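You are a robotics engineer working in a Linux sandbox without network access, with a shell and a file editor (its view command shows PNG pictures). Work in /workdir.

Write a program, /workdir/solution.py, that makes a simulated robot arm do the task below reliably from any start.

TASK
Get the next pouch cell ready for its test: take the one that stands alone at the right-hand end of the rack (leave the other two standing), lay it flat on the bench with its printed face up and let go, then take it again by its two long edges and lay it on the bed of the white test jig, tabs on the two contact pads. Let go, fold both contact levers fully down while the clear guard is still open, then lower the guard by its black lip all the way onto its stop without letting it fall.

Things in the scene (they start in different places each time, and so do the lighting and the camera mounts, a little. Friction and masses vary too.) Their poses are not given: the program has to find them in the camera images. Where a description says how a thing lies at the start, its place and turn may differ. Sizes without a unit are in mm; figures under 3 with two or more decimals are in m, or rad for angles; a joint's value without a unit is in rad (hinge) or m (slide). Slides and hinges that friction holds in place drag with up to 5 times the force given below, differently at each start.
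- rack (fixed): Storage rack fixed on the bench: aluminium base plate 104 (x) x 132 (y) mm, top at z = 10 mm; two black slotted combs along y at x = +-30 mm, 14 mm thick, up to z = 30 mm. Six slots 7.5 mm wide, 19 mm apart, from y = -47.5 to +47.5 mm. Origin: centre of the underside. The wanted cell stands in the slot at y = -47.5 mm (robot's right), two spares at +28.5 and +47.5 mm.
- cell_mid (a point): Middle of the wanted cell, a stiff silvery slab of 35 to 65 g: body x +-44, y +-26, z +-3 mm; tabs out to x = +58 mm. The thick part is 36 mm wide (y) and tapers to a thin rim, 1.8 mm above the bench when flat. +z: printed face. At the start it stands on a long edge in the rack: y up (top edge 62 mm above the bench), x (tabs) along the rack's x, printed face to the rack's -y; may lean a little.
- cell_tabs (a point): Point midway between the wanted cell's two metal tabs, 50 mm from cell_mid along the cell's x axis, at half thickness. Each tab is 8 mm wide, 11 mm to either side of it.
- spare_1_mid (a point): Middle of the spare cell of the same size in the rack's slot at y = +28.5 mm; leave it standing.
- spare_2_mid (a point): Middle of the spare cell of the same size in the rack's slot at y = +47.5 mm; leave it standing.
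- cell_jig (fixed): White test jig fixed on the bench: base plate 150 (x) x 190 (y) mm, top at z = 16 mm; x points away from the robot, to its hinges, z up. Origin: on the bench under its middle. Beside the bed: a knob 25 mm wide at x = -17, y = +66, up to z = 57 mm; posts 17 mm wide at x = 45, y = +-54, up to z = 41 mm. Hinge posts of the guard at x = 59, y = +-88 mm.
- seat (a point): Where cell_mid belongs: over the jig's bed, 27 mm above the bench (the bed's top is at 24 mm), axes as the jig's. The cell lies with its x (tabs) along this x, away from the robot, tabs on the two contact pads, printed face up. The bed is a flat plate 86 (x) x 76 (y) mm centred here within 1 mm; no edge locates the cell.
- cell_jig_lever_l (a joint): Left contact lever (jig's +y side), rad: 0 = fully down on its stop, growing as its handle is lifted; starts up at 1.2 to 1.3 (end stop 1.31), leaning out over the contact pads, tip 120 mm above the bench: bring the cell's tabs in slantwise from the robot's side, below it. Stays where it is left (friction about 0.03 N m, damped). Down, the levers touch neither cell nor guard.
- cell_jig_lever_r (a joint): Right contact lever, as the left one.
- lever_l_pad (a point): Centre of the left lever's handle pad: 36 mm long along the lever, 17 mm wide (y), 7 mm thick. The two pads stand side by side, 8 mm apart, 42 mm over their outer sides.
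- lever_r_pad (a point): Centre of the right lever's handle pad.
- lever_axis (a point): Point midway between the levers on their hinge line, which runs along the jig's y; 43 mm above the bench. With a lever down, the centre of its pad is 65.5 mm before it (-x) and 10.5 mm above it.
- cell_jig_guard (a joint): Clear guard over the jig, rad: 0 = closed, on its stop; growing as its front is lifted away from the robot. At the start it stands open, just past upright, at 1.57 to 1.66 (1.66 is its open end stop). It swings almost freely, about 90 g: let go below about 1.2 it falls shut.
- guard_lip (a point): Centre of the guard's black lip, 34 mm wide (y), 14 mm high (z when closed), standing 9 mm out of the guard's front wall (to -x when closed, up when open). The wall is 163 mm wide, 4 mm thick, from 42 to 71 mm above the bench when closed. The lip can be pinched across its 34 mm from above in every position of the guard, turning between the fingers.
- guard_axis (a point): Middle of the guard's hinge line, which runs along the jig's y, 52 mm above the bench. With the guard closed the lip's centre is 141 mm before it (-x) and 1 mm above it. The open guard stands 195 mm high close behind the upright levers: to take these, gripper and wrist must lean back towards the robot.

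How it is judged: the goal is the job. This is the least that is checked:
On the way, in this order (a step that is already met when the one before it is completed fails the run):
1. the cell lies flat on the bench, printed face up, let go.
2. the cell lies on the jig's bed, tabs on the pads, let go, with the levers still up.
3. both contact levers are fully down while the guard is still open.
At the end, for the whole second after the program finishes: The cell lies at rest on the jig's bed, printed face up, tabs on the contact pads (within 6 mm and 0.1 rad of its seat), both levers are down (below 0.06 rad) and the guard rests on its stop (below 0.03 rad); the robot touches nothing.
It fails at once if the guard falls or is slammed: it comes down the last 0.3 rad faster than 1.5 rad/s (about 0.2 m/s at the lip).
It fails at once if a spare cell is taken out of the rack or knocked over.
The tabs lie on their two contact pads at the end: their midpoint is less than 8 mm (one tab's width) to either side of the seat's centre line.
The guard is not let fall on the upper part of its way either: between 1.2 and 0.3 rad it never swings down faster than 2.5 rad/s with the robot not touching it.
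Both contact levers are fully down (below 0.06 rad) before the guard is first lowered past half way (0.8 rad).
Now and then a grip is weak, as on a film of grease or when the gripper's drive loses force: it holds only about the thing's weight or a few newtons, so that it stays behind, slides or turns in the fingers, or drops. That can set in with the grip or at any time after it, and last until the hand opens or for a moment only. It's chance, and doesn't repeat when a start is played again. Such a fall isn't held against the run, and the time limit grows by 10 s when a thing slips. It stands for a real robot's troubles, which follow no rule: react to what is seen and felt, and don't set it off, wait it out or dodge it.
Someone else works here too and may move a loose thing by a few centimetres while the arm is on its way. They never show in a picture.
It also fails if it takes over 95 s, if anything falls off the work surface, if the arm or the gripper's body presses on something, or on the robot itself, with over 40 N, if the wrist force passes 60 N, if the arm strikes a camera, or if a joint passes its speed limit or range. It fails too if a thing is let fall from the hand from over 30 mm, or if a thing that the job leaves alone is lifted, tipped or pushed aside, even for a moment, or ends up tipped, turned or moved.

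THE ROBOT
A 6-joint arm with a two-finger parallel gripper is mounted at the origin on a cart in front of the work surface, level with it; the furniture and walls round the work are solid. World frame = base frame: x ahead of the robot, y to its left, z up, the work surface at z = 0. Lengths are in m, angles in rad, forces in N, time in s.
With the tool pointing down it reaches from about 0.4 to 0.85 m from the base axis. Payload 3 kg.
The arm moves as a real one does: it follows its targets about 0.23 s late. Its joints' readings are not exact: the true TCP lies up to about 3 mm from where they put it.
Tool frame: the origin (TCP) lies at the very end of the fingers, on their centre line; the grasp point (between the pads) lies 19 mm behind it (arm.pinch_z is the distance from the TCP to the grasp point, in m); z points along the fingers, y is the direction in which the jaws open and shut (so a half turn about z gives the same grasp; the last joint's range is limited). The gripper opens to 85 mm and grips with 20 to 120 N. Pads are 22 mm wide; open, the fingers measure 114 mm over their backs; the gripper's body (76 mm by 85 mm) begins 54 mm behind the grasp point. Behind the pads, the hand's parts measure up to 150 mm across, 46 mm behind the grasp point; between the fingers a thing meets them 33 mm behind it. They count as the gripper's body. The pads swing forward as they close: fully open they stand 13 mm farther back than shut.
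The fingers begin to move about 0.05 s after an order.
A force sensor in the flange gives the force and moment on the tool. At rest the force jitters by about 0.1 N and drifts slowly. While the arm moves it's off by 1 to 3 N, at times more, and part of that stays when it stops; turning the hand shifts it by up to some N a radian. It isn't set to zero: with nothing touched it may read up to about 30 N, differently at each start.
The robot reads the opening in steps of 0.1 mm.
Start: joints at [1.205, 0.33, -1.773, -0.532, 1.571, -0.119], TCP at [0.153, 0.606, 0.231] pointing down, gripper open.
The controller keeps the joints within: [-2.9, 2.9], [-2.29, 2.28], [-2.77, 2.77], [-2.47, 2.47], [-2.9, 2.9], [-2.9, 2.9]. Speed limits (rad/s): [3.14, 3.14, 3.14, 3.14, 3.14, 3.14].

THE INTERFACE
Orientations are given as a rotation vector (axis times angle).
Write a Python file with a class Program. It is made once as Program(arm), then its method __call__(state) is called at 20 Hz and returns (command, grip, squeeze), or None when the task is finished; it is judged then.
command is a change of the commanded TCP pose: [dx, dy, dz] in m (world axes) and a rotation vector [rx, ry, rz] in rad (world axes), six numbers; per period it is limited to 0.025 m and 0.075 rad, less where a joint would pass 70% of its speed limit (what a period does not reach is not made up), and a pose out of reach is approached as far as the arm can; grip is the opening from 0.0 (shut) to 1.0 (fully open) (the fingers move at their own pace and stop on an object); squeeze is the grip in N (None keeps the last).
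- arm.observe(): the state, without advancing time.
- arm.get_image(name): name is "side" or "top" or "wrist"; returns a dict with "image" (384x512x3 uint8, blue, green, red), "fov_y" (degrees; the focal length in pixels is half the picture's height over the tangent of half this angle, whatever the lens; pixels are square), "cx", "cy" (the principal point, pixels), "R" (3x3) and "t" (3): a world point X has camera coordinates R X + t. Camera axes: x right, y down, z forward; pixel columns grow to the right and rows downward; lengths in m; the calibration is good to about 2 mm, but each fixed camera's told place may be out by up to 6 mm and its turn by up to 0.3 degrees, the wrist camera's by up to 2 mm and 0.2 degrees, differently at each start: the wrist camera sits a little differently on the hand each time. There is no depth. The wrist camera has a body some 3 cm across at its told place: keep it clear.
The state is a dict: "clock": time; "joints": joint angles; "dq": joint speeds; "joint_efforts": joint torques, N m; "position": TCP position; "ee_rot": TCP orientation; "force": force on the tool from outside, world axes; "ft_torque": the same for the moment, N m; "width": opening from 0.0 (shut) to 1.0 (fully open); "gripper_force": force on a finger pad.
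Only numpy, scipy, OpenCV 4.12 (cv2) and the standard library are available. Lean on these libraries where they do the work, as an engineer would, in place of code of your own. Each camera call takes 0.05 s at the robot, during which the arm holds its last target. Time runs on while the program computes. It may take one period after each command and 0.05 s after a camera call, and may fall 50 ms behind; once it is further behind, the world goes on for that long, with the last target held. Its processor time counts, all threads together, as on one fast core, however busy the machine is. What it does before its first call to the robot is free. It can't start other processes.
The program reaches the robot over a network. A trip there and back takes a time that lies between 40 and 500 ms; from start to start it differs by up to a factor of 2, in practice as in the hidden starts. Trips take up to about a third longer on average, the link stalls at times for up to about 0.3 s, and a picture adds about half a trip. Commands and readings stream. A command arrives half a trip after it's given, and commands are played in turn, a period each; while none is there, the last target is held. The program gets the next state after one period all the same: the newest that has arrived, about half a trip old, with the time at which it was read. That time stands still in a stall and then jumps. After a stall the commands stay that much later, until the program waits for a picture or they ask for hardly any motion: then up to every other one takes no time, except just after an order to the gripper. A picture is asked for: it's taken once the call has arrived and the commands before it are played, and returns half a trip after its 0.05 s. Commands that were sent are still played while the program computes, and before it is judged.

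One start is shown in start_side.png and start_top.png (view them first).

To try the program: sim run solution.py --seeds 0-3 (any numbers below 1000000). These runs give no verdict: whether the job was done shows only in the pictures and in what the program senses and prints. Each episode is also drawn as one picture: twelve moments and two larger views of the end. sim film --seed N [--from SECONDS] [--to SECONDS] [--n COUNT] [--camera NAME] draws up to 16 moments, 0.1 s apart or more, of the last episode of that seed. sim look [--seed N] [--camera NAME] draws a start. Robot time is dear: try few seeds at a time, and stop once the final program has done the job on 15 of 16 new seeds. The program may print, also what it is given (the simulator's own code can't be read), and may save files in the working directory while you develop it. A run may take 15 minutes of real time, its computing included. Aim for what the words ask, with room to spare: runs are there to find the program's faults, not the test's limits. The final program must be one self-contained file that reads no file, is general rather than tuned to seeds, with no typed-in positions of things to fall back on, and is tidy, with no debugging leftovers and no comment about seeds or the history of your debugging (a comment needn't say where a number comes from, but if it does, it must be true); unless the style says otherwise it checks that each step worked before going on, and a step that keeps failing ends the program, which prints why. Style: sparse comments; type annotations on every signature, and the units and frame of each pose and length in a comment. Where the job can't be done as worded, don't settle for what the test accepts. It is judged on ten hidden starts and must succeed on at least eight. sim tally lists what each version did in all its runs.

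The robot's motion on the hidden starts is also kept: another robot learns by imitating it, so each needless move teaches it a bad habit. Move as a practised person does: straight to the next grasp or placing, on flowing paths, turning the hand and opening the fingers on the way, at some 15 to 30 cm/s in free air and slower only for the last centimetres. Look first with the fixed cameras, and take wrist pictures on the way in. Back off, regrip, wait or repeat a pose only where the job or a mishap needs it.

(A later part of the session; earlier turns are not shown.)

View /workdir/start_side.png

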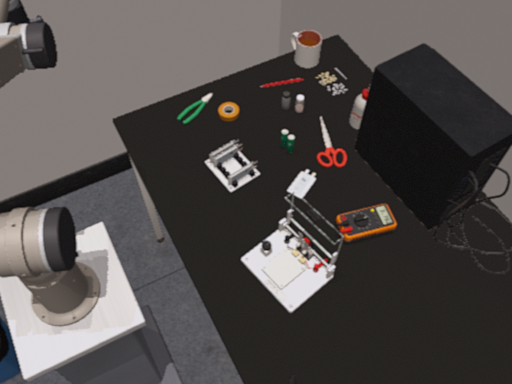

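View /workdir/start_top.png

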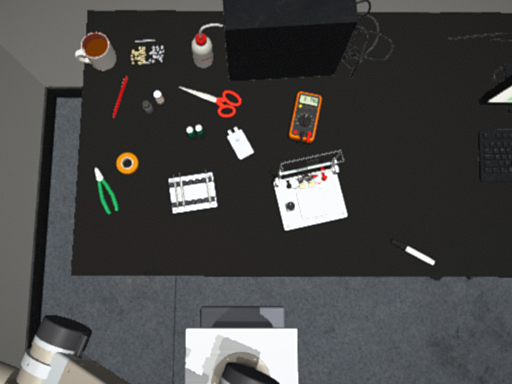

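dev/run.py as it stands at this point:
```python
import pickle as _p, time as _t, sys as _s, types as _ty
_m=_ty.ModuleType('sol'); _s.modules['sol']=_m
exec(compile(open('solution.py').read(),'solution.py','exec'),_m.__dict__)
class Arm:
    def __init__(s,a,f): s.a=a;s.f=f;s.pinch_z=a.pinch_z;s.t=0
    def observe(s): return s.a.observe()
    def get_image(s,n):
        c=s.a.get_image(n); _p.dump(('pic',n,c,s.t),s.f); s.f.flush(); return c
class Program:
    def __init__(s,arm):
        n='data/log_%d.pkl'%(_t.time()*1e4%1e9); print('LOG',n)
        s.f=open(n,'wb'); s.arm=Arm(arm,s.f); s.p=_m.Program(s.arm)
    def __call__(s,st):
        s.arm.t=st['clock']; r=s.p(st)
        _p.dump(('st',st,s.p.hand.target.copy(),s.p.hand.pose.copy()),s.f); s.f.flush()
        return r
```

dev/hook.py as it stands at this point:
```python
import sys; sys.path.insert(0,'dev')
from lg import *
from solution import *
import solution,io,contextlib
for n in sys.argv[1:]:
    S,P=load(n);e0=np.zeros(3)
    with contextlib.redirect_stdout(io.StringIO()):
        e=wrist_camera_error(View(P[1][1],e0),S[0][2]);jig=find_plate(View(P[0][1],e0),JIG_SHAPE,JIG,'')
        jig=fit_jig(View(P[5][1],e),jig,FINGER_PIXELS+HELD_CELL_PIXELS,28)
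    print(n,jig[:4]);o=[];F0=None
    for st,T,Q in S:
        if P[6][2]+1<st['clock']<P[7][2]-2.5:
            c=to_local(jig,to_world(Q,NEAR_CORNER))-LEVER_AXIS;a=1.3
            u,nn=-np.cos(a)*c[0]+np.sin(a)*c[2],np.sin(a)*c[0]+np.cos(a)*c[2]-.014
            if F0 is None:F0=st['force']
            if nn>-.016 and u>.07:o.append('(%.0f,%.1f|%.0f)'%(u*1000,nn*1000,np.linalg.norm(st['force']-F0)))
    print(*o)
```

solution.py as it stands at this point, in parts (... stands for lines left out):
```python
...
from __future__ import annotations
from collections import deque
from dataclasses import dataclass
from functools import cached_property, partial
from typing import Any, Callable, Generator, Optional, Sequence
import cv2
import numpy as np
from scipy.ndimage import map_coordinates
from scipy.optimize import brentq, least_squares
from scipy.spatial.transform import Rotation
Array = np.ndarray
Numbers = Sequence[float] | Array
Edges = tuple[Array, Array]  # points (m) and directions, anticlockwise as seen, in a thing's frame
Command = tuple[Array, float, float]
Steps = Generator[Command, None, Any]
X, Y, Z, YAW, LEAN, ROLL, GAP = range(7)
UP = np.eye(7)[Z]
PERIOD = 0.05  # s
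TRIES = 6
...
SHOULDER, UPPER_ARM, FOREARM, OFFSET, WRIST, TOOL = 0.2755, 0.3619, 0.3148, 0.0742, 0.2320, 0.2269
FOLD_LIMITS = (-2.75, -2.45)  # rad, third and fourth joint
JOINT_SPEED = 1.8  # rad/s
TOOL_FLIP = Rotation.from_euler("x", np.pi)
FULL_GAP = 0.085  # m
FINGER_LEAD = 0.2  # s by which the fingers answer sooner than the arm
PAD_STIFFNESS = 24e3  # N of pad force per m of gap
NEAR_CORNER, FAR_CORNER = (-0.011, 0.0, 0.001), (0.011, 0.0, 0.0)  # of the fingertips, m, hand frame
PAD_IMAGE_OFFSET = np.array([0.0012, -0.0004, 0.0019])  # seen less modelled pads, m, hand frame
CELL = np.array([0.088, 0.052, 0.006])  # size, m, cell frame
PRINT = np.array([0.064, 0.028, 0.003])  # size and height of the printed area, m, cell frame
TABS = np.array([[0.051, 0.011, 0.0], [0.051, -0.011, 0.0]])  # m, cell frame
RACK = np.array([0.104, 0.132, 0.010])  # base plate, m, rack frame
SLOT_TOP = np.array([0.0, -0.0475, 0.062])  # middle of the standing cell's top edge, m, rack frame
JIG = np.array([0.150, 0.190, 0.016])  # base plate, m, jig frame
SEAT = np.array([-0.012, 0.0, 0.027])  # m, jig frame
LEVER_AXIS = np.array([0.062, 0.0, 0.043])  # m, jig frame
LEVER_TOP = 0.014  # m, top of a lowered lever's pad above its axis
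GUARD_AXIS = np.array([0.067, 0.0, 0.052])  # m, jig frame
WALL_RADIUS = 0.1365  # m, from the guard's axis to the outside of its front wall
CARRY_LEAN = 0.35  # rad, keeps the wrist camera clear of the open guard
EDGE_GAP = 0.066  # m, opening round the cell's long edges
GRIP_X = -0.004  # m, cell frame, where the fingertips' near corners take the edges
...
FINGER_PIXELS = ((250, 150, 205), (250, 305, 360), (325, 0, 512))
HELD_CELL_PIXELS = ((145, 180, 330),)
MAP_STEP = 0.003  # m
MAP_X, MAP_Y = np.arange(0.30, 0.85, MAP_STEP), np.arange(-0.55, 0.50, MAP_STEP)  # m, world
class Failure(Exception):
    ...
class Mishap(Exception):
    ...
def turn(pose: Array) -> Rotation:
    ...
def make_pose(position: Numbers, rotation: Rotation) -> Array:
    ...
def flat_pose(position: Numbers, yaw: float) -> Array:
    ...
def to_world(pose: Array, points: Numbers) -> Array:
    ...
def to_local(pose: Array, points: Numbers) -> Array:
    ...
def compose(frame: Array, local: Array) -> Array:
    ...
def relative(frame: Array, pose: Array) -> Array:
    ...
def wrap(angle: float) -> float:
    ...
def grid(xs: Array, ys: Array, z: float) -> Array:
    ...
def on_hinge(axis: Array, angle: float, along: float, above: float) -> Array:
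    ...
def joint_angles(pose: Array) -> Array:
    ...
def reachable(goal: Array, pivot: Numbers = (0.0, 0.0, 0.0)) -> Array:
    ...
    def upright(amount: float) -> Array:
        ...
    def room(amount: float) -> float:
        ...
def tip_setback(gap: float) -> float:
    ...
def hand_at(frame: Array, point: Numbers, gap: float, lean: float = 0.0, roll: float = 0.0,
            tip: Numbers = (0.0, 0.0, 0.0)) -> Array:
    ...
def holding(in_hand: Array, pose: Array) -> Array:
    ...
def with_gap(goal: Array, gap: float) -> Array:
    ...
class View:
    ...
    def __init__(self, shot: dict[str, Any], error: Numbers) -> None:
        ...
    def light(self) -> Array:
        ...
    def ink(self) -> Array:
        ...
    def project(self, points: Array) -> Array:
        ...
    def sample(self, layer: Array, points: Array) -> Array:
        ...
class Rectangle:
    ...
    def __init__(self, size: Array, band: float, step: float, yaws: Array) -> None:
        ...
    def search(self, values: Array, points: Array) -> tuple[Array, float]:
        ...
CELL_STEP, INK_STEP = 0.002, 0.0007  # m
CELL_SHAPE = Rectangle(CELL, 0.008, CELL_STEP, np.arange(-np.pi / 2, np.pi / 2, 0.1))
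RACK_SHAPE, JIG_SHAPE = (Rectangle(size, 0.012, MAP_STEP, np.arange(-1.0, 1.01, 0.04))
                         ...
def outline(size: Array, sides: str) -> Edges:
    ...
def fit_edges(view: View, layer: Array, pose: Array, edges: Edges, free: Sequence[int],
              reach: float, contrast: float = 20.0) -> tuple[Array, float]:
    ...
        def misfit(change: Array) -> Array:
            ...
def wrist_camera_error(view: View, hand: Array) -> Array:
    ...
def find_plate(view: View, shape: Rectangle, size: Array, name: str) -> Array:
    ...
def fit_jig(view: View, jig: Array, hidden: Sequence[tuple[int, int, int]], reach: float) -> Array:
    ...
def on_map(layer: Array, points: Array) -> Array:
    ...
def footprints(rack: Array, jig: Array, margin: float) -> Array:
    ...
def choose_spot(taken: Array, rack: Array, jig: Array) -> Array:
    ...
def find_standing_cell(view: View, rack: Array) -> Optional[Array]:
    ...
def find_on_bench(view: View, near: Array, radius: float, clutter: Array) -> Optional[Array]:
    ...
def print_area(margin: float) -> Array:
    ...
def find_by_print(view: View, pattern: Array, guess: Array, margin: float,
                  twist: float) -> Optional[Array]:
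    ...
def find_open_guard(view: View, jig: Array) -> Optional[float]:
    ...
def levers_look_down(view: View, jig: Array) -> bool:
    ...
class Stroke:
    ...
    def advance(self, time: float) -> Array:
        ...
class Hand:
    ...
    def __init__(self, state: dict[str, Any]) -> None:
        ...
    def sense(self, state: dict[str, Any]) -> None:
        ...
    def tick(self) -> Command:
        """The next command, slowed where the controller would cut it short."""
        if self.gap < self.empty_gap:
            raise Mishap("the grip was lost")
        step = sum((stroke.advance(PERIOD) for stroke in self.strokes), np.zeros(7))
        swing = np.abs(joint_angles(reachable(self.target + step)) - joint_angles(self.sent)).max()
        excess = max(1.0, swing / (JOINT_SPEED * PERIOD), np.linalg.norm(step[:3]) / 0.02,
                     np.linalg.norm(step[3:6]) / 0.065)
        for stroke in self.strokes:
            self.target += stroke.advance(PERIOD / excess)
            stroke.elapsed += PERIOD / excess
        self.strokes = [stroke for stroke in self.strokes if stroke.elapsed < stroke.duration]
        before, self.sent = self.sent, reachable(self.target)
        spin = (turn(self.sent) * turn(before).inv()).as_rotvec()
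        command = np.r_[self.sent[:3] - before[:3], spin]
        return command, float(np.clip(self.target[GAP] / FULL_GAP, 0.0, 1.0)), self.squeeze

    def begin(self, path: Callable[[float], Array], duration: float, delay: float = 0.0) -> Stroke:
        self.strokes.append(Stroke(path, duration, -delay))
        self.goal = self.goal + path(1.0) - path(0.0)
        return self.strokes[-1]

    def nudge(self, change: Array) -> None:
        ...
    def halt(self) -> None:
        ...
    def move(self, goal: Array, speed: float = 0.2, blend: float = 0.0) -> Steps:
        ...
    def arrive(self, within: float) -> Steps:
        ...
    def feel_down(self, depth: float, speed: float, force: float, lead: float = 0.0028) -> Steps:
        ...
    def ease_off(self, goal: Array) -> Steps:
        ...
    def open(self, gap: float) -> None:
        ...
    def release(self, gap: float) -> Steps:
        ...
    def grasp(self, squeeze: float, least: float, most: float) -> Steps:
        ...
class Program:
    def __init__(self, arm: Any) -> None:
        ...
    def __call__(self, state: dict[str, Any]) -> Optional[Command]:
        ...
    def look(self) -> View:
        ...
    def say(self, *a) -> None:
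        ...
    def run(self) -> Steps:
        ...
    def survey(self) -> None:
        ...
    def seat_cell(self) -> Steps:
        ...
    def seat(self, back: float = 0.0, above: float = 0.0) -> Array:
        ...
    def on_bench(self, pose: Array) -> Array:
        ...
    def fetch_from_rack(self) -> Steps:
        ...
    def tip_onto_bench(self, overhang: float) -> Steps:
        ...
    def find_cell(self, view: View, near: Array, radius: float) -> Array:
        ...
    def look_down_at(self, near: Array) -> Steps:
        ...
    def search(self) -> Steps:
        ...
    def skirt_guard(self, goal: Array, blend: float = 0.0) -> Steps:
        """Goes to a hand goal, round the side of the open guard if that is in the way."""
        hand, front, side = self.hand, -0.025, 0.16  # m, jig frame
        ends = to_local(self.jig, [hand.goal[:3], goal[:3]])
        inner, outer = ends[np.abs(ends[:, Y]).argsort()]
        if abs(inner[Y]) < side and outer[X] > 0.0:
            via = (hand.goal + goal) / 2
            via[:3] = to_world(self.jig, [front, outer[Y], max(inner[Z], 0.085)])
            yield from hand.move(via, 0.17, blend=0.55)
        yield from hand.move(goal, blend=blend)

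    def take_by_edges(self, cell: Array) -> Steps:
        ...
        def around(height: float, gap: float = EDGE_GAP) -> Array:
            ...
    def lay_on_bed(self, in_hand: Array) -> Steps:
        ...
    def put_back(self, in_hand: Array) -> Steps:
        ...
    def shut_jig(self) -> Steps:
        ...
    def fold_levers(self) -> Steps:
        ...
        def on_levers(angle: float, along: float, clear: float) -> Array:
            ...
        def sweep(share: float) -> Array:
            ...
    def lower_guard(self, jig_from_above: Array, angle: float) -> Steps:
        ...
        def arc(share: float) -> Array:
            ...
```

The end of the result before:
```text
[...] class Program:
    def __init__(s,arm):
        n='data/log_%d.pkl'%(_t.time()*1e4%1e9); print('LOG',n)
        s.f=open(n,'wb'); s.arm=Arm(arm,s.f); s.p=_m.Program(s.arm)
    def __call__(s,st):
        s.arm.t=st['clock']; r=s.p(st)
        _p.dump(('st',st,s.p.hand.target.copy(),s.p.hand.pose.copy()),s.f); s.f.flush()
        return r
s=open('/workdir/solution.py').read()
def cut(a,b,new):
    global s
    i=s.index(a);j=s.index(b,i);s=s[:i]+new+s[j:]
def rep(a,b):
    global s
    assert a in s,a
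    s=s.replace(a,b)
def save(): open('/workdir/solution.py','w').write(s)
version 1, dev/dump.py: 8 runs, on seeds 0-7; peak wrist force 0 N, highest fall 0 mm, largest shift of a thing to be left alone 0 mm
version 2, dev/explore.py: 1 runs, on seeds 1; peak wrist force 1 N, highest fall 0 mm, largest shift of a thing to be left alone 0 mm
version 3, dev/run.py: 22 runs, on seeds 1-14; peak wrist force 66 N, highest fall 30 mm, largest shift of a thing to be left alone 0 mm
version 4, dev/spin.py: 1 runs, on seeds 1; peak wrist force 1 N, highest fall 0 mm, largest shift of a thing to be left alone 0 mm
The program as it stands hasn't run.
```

```bash
cd /workdir && cat > /tmp/e.py <<'E'
exec(open('dev/ed.py').read())
cut("        step = sum((stroke.advance(PERIOD)","        self.strokes = [stroke for",'''        time, joints = PERIOD, joint_angles(self.sent)
        for _ in range(6):
            step = sum((stroke.advance(time) for stroke in self.strokes), np.zeros(7))
            goal = reachable(self.target + step)
            change = np.r_[(goal - self.sent)[:3], (turn(goal) * turn(self.sent).inv()).as_rotvec()]
            excess = max(np.abs(joint_angles(goal) - joints).max() / (JOINT_SPEED * PERIOD),
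                         np.linalg.norm(change[:3]) / 0.02, np.linalg.norm(change[3:]) / 0.065)
            if excess < 1.05:
                break
            time /= excess
        self.target, self.sent = self.target + step, goal
        for stroke in self.strokes:
            stroke.elapsed += time
''')
cut("        before, self.sent = self.sent, reach","    def begin(",'''        return change, float(np.clip(goal[GAP] / FULL_GAP, 0.0, 1.0)), self.squeeze

''')
save()
E
python3 /tmp/e.py; python3 dev/dry.py 1 12
```

```text
[ 0.54  0.2  -0.65] [ 0.44 -0.18  0.  ] [ 0.56  0.02 -0.5 ] q34 [-2.75 -2.45] v1.89 t23 link/wall 1@14.5 knuckle/knob 11@13.2 knuckle/wall 7@14.4
[0.58 0.21 0.48] [ 0.42 -0.26  0.24] [ 0.51 -0.01  0.2 ] q34 [-2.75 -2.41] v1.89 t23 link/wall 4@14.8 knuckle/knob 11@13.5 knuckle/wall 9@14.8
[0.5 0.2 0.7] [ 0.42 -0.17 -0.05] [ 0.56  0.02 -0.4 ] q34 [-2.75 -2.45] v1.86 t23 link/wall 0@15.0 knuckle/knob 10@13.7 knuckle/wall 4@15.1
[ 0.42  0.2  -0.7 ] [ 0.42 -0.17  0.35] [ 0.54  0.06 -0.2 ] q34 [-2.75 -2.45] v1.89 t22 link/wall 4@14.4 knuckle/knob 11@13.1 knuckle/gl 10@10.8 knuckle/wall 9@14.4 body/gl 1@11.2 cell/gl 0@11.4
[0.58 0.2  0.75] [ 0.59 -0.17  0.35] [0.5  0.01 0.2 ] q34 [-2.52 -2.3 ] v1.78 t22 link/wall 4@14.0 knuckle/knob 11@12.7 knuckle/wall 9@14.0
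[0.39 0.22 0.75] [ 0.59 -0.17 -0.1 ] [0.57 0.12 0.2 ] q34 [-2.48 -2.11] v1.81 t22 link/wall 4@13.8 knuckle/knob 11@12.5 knuckle/wall 9@13.8
[0.5 0.2 0. ] [ 0.5  -0.17  0.  ] [ 0.56  0.03 -0.5 ] q34 [-2.66 -2.34] v1.88 t22 link/wall 4@14.1 knuckle/knob 11@12.8 knuckle/wall 9@14.1
[ 0.49  0.3  -0.57] [ 0.58 -0.27  0.09] [ 0.54 -0.   -0.2 ] q34 [-2.38 -2.16] v1.88 t22 link/wall 4@14.0 knuckle/knob 11@12.7 knuckle/wall 9@14.0
[0.56 0.25 0.08] [ 0.42 -0.21  0.15] [0.5  0.01 0.2 ] q34 [-2.75 -2.45] v1.87 t22 link/wall 4@14.4 knuckle/knob 11@13.1 knuckle/wall 9@14.4
[ 0.46  0.29 -0.31] [ 0.5  -0.3   0.09] [ 0.5  -0.08 -0.1 ] q34 [-2.67 -2.29] v1.84 t22 link/wall 4@14.0 knuckle/knob 11@12.7 knuckle/wall 9@14.0
[0.43 0.23 0.4 ] [ 0.47 -0.25  0.35] [0.53 0.   0.2 ] q34 [-2.75 -2.32] v1.85 t22 link/wall 4@14.1 knuckle/knob 11@12.8 knuckle/wall 9@14.1
[0.58 0.28 0.07] [ 0.47 -0.3   0.35] [0.53 0.01 0.2 ] q34 [-2.75 -2.35] v1.86 t23 link/wall 4@14.8 knuckle/knob 11@13.5 knuckle/wall 9@14.8
[0.49 0.21 0.2 ] [ 0.55 -0.23  0.32] [ 0.52 -0.03  0.2 ] q34 [-2.63 -2.2 ] v1.71 t22 link/wall 4@13.8 knuckle/knob 11@12.5 knuckle/wall 9@13.8
[ 0.4   0.26 -0.07] [ 0.43 -0.22  0.29] [0.52 0.03 0.1 ] q34 [-2.75 -2.42] v1.88 t22 link/wall 4@14.1 knuckle/knob 11@12.8 knuckle/wall 9@14.1
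[0.51 0.23 0.54] [ 0.51 -0.24  0.25] [ 0.5  -0.03  0.2 ] q34 [-2.73 -2.27] v1.81 t22 link/wall 4@14.0 knuckle/knob 11@12.7 knuckle/wall 9@14.0
[0.42 0.29 0.29] [ 0.55 -0.29  0.27] [ 0.5  -0.06  0.2 ] q34 [-2.62 -2.25] v1.62 t22 link/wall 4@13.9 knuckle/knob 11@12.6 knuckle/wall 9@13.9
[0.43 0.21 0.57] [ 0.57 -0.19  0.12] [0.55 0.01 0.2 ] q34 [-2.5 -2.1] v1.81 t22 link/wall 4@13.6 knuckle/knob 11@12.3 knuckle/wall 9@13.6
[0.44 0.2  0.23] [ 0.54 -0.19  0.03] [ 0.54  0.02 -0.4 ] q34 [-2.53 -2.16] v1.86 t22 link/wall 4@13.9 knuckle/knob 11@12.6 knuckle/wall 9@13.9
[0.43 0.27 0.49] [ 0.58 -0.3   0.12] [ 0.52 -0.06  0.2 ] q34 [-2.45 -2.17] v1.78 t22 link/wall 4@13.8 knuckle/knob 11@12.5 knuckle/wall 9@13.8
```

```bash
cd /workdir && sed -i 's/hand, front, side = self.hand, -0.025, 0.16/hand, front, side = self.hand, -0.035, 0.16/; s/yield from hand.move(via, 0.17, blend=0.55)/yield from hand.move(via, 0.17, blend=0.42)/' solution.py && python3 dev/dry.py 2 14 | sed 's/link.wall [0-9@.]*//; s/knuckle.knob 1[0-9@.]*//; s/knuckle.wall [0-9@.]*//'
```

```text
[ 0.54  0.2  -0.65] [ 0.44 -0.18  0.  ] [ 0.56  0.02 -0.5 ] q34 [-2.75 -2.45] v1.89 t23   
[0.58 0.21 0.48] [ 0.42 -0.26  0.24] [ 0.51 -0.01  0.2 ] q34 [-2.75 -2.37] v1.88 t23   
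[0.5 0.2 0.7] [ 0.42 -0.17 -0.05] [ 0.56  0.02 -0.4 ] q34 [-2.75 -2.45] v1.87 t23   
[ 0.42  0.2  -0.7 ] [ 0.42 -0.17  0.35] [ 0.54  0.06 -0.2 ] q34 [-2.75 -2.45] v1.89 t23   
[0.58 0.2  0.75] [ 0.59 -0.17  0.35] [0.5  0.01 0.2 ] q34 [-2.52 -2.3 ] v1.78 t22   
[0.39 0.22 0.75] [ 0.59 -0.17 -0.1 ] [0.57 0.12 0.2 ] q34 [-2.48 -2.11] v1.81 t22   
[0.5 0.2 0. ] [ 0.5  -0.17  0.  ] [ 0.56  0.03 -0.5 ] q34 [-2.68 -2.34] v1.88 t22   
[0.44 0.23 0.5 ] [ 0.44 -0.23  0.24] [0.54 0.01 0.2 ] q34 [-2.75 -2.41] v1.88 t22   
[ 0.43  0.21 -0.36] [ 0.53 -0.24 -0.03] [ 0.5  -0.02 -0.2 ] q34 [-2.55 -2.32] v1.84 t21   
[ 0.48  0.27 -0.12] [ 0.53 -0.17  0.21] [0.5  0.03 0.1 ] q34 [-2.7  -2.32] v1.81 t22   
[ 0.47  0.22 -0.25] [ 0.51 -0.19  0.26] [ 0.54  0.04 -0.5 ] q34 [-2.75 -2.45] v1.87 t22   
[ 0.45  0.3  -0.05] [ 0.54 -0.3  -0.05] [ 0.5  -0.03 -0.  ] q34 [-2.51 -2.31] v1.81 t22   
[0.43 0.3  0.29] [ 0.56 -0.22  0.09] [0.5  0.03 0.2 ] q34 [-2.51 -2.3 ] v1.81 t21   
[0.49 0.27 0.58] [ 0.49 -0.19  0.18] [ 0.53  0.04 -0.4 ] q34 [-2.75 -2.42] v1.87 t22   
[0.56 0.25 0.31] [ 0.48 -0.24 -0.  ] [ 0.51 -0.02  0.2 ] q34 [-2.73 -2.32] v1.87 t22   
[0.41 0.2  0.32] [ 0.5  -0.19  0.28] [0.58 0.12 0.2 ] q34 [-2.75 -2.39] v1.87 t22   
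[0.47 0.31 0.15] [ 0.55 -0.26 -0.01] [0.51 0.01 0.1 ] q34 [-2.49 -2.28] v1.81 t22   
[0.42 0.22 0.17] [ 0.44 -0.32  0.28] [ 0.5  -0.07  0.2 ] q34 [-2.75 -2.3 ] v1.87 t22   
[ 0.41  0.25 -0.02] [ 0.53 -0.24  0.33] [ 0.5  -0.02  0.2 ] q34 [-2.75 -2.28] v1.83 t22   
[0.54 0.26 0.19] [ 0.51 -0.18  0.  ] [0.5  0.02 0.2 ] q34 [-2.66 -2.31] v1.87 t22   
[ 0.53  0.26 -0.73] [ 0.47 -0.18  0.26] [ 0.55  0.06 -0.5 ] q34 [-2.75 -2.45] v1.87 t23
```

```bash
cd /workdir && sim run dev/run.py --seeds 9,12,13 2>&1 | tail -120
```

```text
seed 9: ran (33.72 s, 0.09 s of it while the program computed)
  peaks (forces smoothed over 0.04 s; joint_speed as a share of its limit): {'wrist_N': 25.45, 'joint_speed': 0.54}
  printed:
    LOG data/log_185807040.pkl
    cam [ 0.0019 -0.0004 -0.0003] 1.0
    0.0 coarse [0.579 0.209 0.    0.48 ] [ 0.423 -0.265  0.     0.24 ] [ 0.51  -0.015  0.     0.2  ]
    3.51 rack [0.5709 0.2049 0.     0.497 ] 0.8229 [ 0.0011 -0.0487  0.062 ] [ 0.1056 -0.0447  0.2647] 0.0041
       gap 5.03 0.0049 30.0
    5.6 s: the grip was lost
    6.47 rack [0.571  0.205  0.     0.4979] 0.8438 [ 0.0013 -0.0479  0.062 ] [ 0.093  -0.0489  0.2624] -0.0005
       gap 8.03 0.0049 29.9
    10.64 foot None 0.0245
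       bench [ 0.5076 -0.0171  0.0012  0.1966] 0.68 0.92
       bench [ 0.5076 -0.0174  0.0008  0.1944] 0.73 0.92
    13.21 ink 0.2287
    14.93 level -0.0019
       gap 15.88 0.0464 25.1
       jig [ 0.4183 -0.2697 -0.0012  0.2358] 0.7 0.28
       ink 0.95 [-0.0007  0.      0.     -0.02   -0.      0.    ]
    20.46 bed 0.0246 0.0237
       ink 0.78 [-0.     -0.0007  0.      0.     -0.     -0.    ]
    20.86 seated [-0.     -0.0007  0.      0.     -0.     -0.    ]
    24.87 lever 0.7 0.0007
       jig [ 0.4179 -0.2691  0.0007  0.2362] 0.8 0.5
       guard 1.5980000000000003 123.43628287315369 0.21664172410964966
       levers 88.0 102.19999999999999 194.0
       gap 27.71 0.0329 25.5
    31.46 guard 0.0002 0.0335
    done
seed 12: ran (31.34 s, 0.09 s of it while the program computed)
  peaks (forces smoothed over 0.04 s; joint_speed as a share of its limit): {'wrist_N': 20.92, 'joint_speed': 0.58}
  printed:
    LOG data/log_185808025.pkl
    cam [ 0.0009 -0.0009 -0.0012] 1.0
    0.0 coarse [ 0.537  0.203  0.    -0.64 ] [ 0.438 -0.181  0.     0.   ] [ 0.56   0.009  0.    -0.4  ]
    3.27 rack [ 0.5379  0.1989  0.     -0.6538] 0.8958 [-0.0036 -0.049   0.062 ] [ 0.092  -0.0406  0.2637] -0.0003
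       gap 5.05 0.0049 30.2
    7.75 foot None 0.0245
       bench [ 0.5589  0.0071  0.0022 -0.4317] 0.83 0.93
       bench [ 0.5588  0.0069  0.0014 -0.4298] 0.84 0.92
    10.34 ink 0.2491
    12.07 level -0.0015
       gap 13.03 0.046 24.8
       jig [ 0.4396 -0.1865 -0.0014  0.0141] 0.69 0.25
       ink 0.92 [ 0.  0.  0.  0. -0.  0.]
    17.53 bed 0.0247 0.0243
       ink 0.93 [ 0.    0.    0.   -0.02 -0.   -0.  ]
    17.98 seated [ 0.    0.    0.   -0.02 -0.   -0.  ]
    22.23 lever 0.6494 0.0002
       jig [ 4.391e-01 -1.862e-01  1.000e-04  1.390e-02] 0.73 0.5
       guard 1.6300000000000003 145.48236447572708 0.3870896250009537
       levers 29.0 74.3 138.0
       gap 25.02 0.0329 25.8
    28.82 guard -0.001 0.0336
    done
seed 13: ran (31.28 s, 0.12 s of it while the program computed)
  peaks (forces smoothed over 0.04 s; joint_speed as a share of its limit): {'wrist_N': 25.44, 'joint_speed': 0.48}
  printed:
    LOG data/log_185808037.pkl
    cam [ 0.0021 -0.0002 -0.0007] 1.0
    0.0 coarse [0.414 0.287 0.    0.36 ] [ 0.585 -0.292  0.     0.16 ] [ 0.52  -0.072  0.     0.2  ]
    2.75 rack [0.4088 0.284  0.     0.376 ] 0.8229 [-0.0072 -0.0483  0.062 ] [ 0.1008 -0.0425  0.2631] 0.0032
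       gap 4.23 0.0049 30.3
    7.38 foot None 0.0245
       bench [ 0.5181 -0.0737  0.0016  0.1922] 0.75 0.92
       bench [ 0.5179 -0.0739  0.0007  0.1921] 0.81 0.92
    9.82 ink 0.2363
    11.47 level -0.0018
       gap 12.42 0.0463 25.2
       jig [ 0.5842 -0.2966 -0.0011  0.1378] 0.71 0.28
       ink 0.9 [ 0.     -0.0007  0.      0.02   -0.      0.    ]
    16.23 bed 0.0251 0.0238
       ink 0.93 [-0.0007  0.      0.     -0.02   -0.     -0.    ]
    16.63 seated [-0.0007  0.      0.     -0.02   -0.     -0.    ]
    20.77 lever 0.7 0.001
       jig [ 5.832e-01 -2.963e-01 -2.000e-04  1.362e-01] 0.68 0.53
       guard 1.5940000000000003 88.03064727783203 0.2266736999154091
       levers 66.0 92.3 198.0
       gap 23.71 0.0329 25.0
    28.98 guard -0.0001 0.0335
    done
seed 9 drawn, picture: /workdir/pics/film_35_9.png
seed 12 drawn, picture: /workdir/pics/film_35_12.png
seed 13 drawn, picture: /workdir/pics/film_35_13.png
3 run
```

View /workdir/pics/film_35_9.png

```bash
cd /workdir && python3 dev/lg.py 185808025; python3 dev/hook.py 185808025 185808037 | head -90
```

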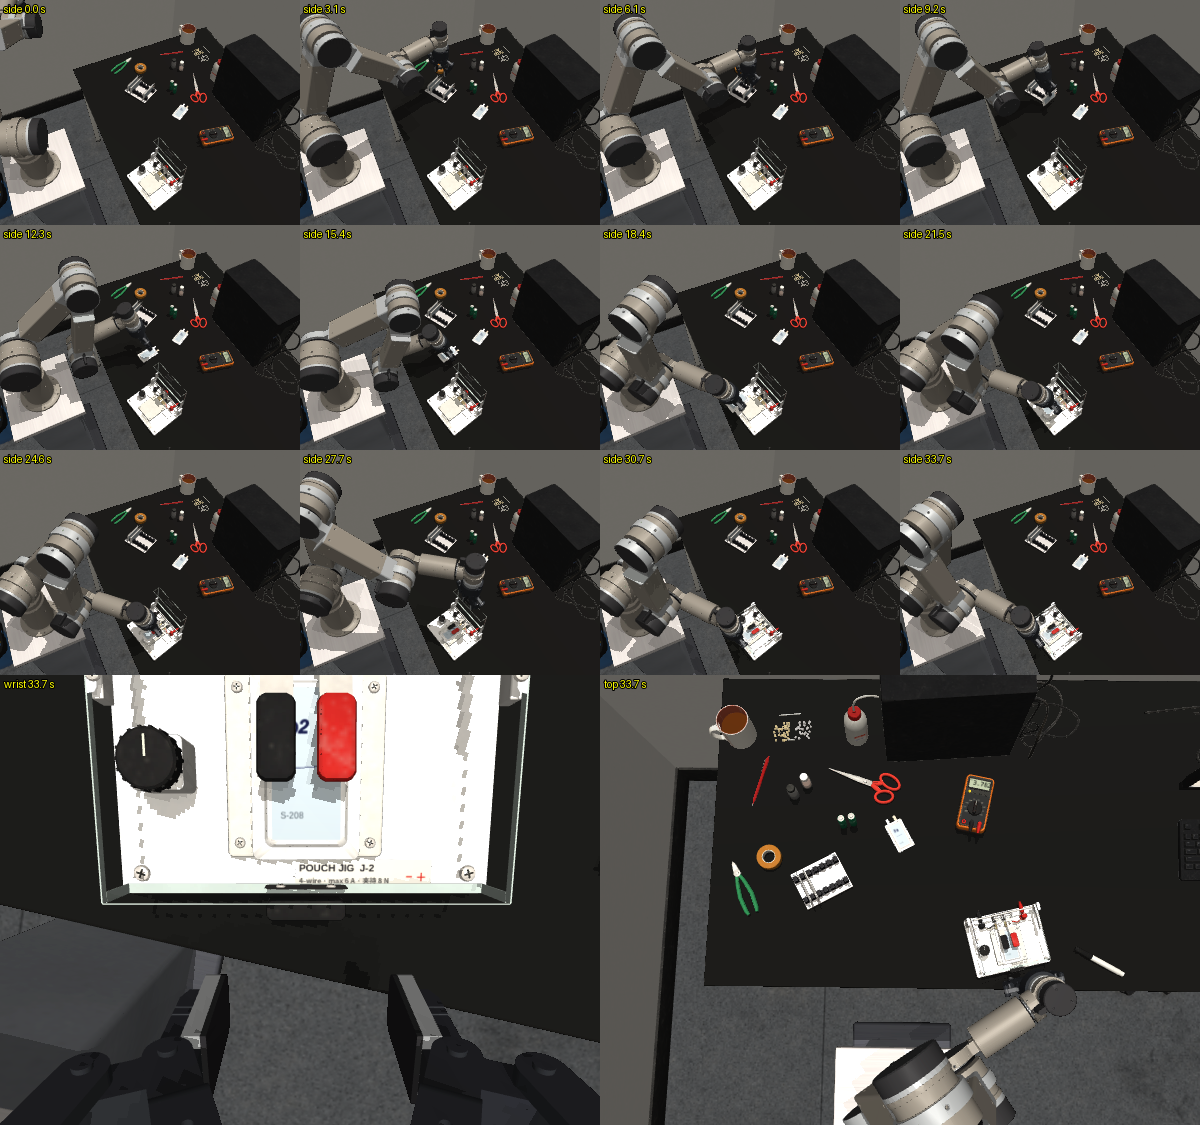

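```text
185808025 [ 0.4396 -0.1865 -0.0014  0.0141]
(99,-11.4|1) (98,-6.6|1) (97,-3.3|1) (95,0.1|1) (92,2.2|2) (90,3.7|1) (87,4.9|1) (84,5.9|1) (82,6.4|1) (80,7.1|1) (78,7.5|0) (77,7.7|1) (77,7.9|1) (76,8.0|1) (76,8.0|1) (76,7.9|1) (77,8.0|1) (77,8.1|1) (77,6.6|2) (77,3.7|8) (76,-0.6|8) (76,-3.4|3) (77,-7.3|5) (76,-12.7|6)
185808037 [ 0.5842 -0.2966 -0.0011  0.1378]
(99,-15.8|0) (99,-15.8|0) (97,-3.9|1) (95,-1.3|1) (93,0.6|0) (91,2.8|1) (89,3.9|0) (86,4.9|0) (84,5.6|1) (84,5.6|1) (84,5.6|1) (78,7.2|1) (77,7.4|2) (76,7.7|0) (76,7.8|1) (75,7.8|0) (76,7.8|1) (76,8.0|1) (77,8.2|1) (76,6.8|1) (74,4.1|11) (75,1.5|5) (76,-1.4|5) (76,-5.6|7) (76,-9.9|7) (76,-15.1|6)
```

View /workdir/pics/a.png

View /workdir/pics/b.png

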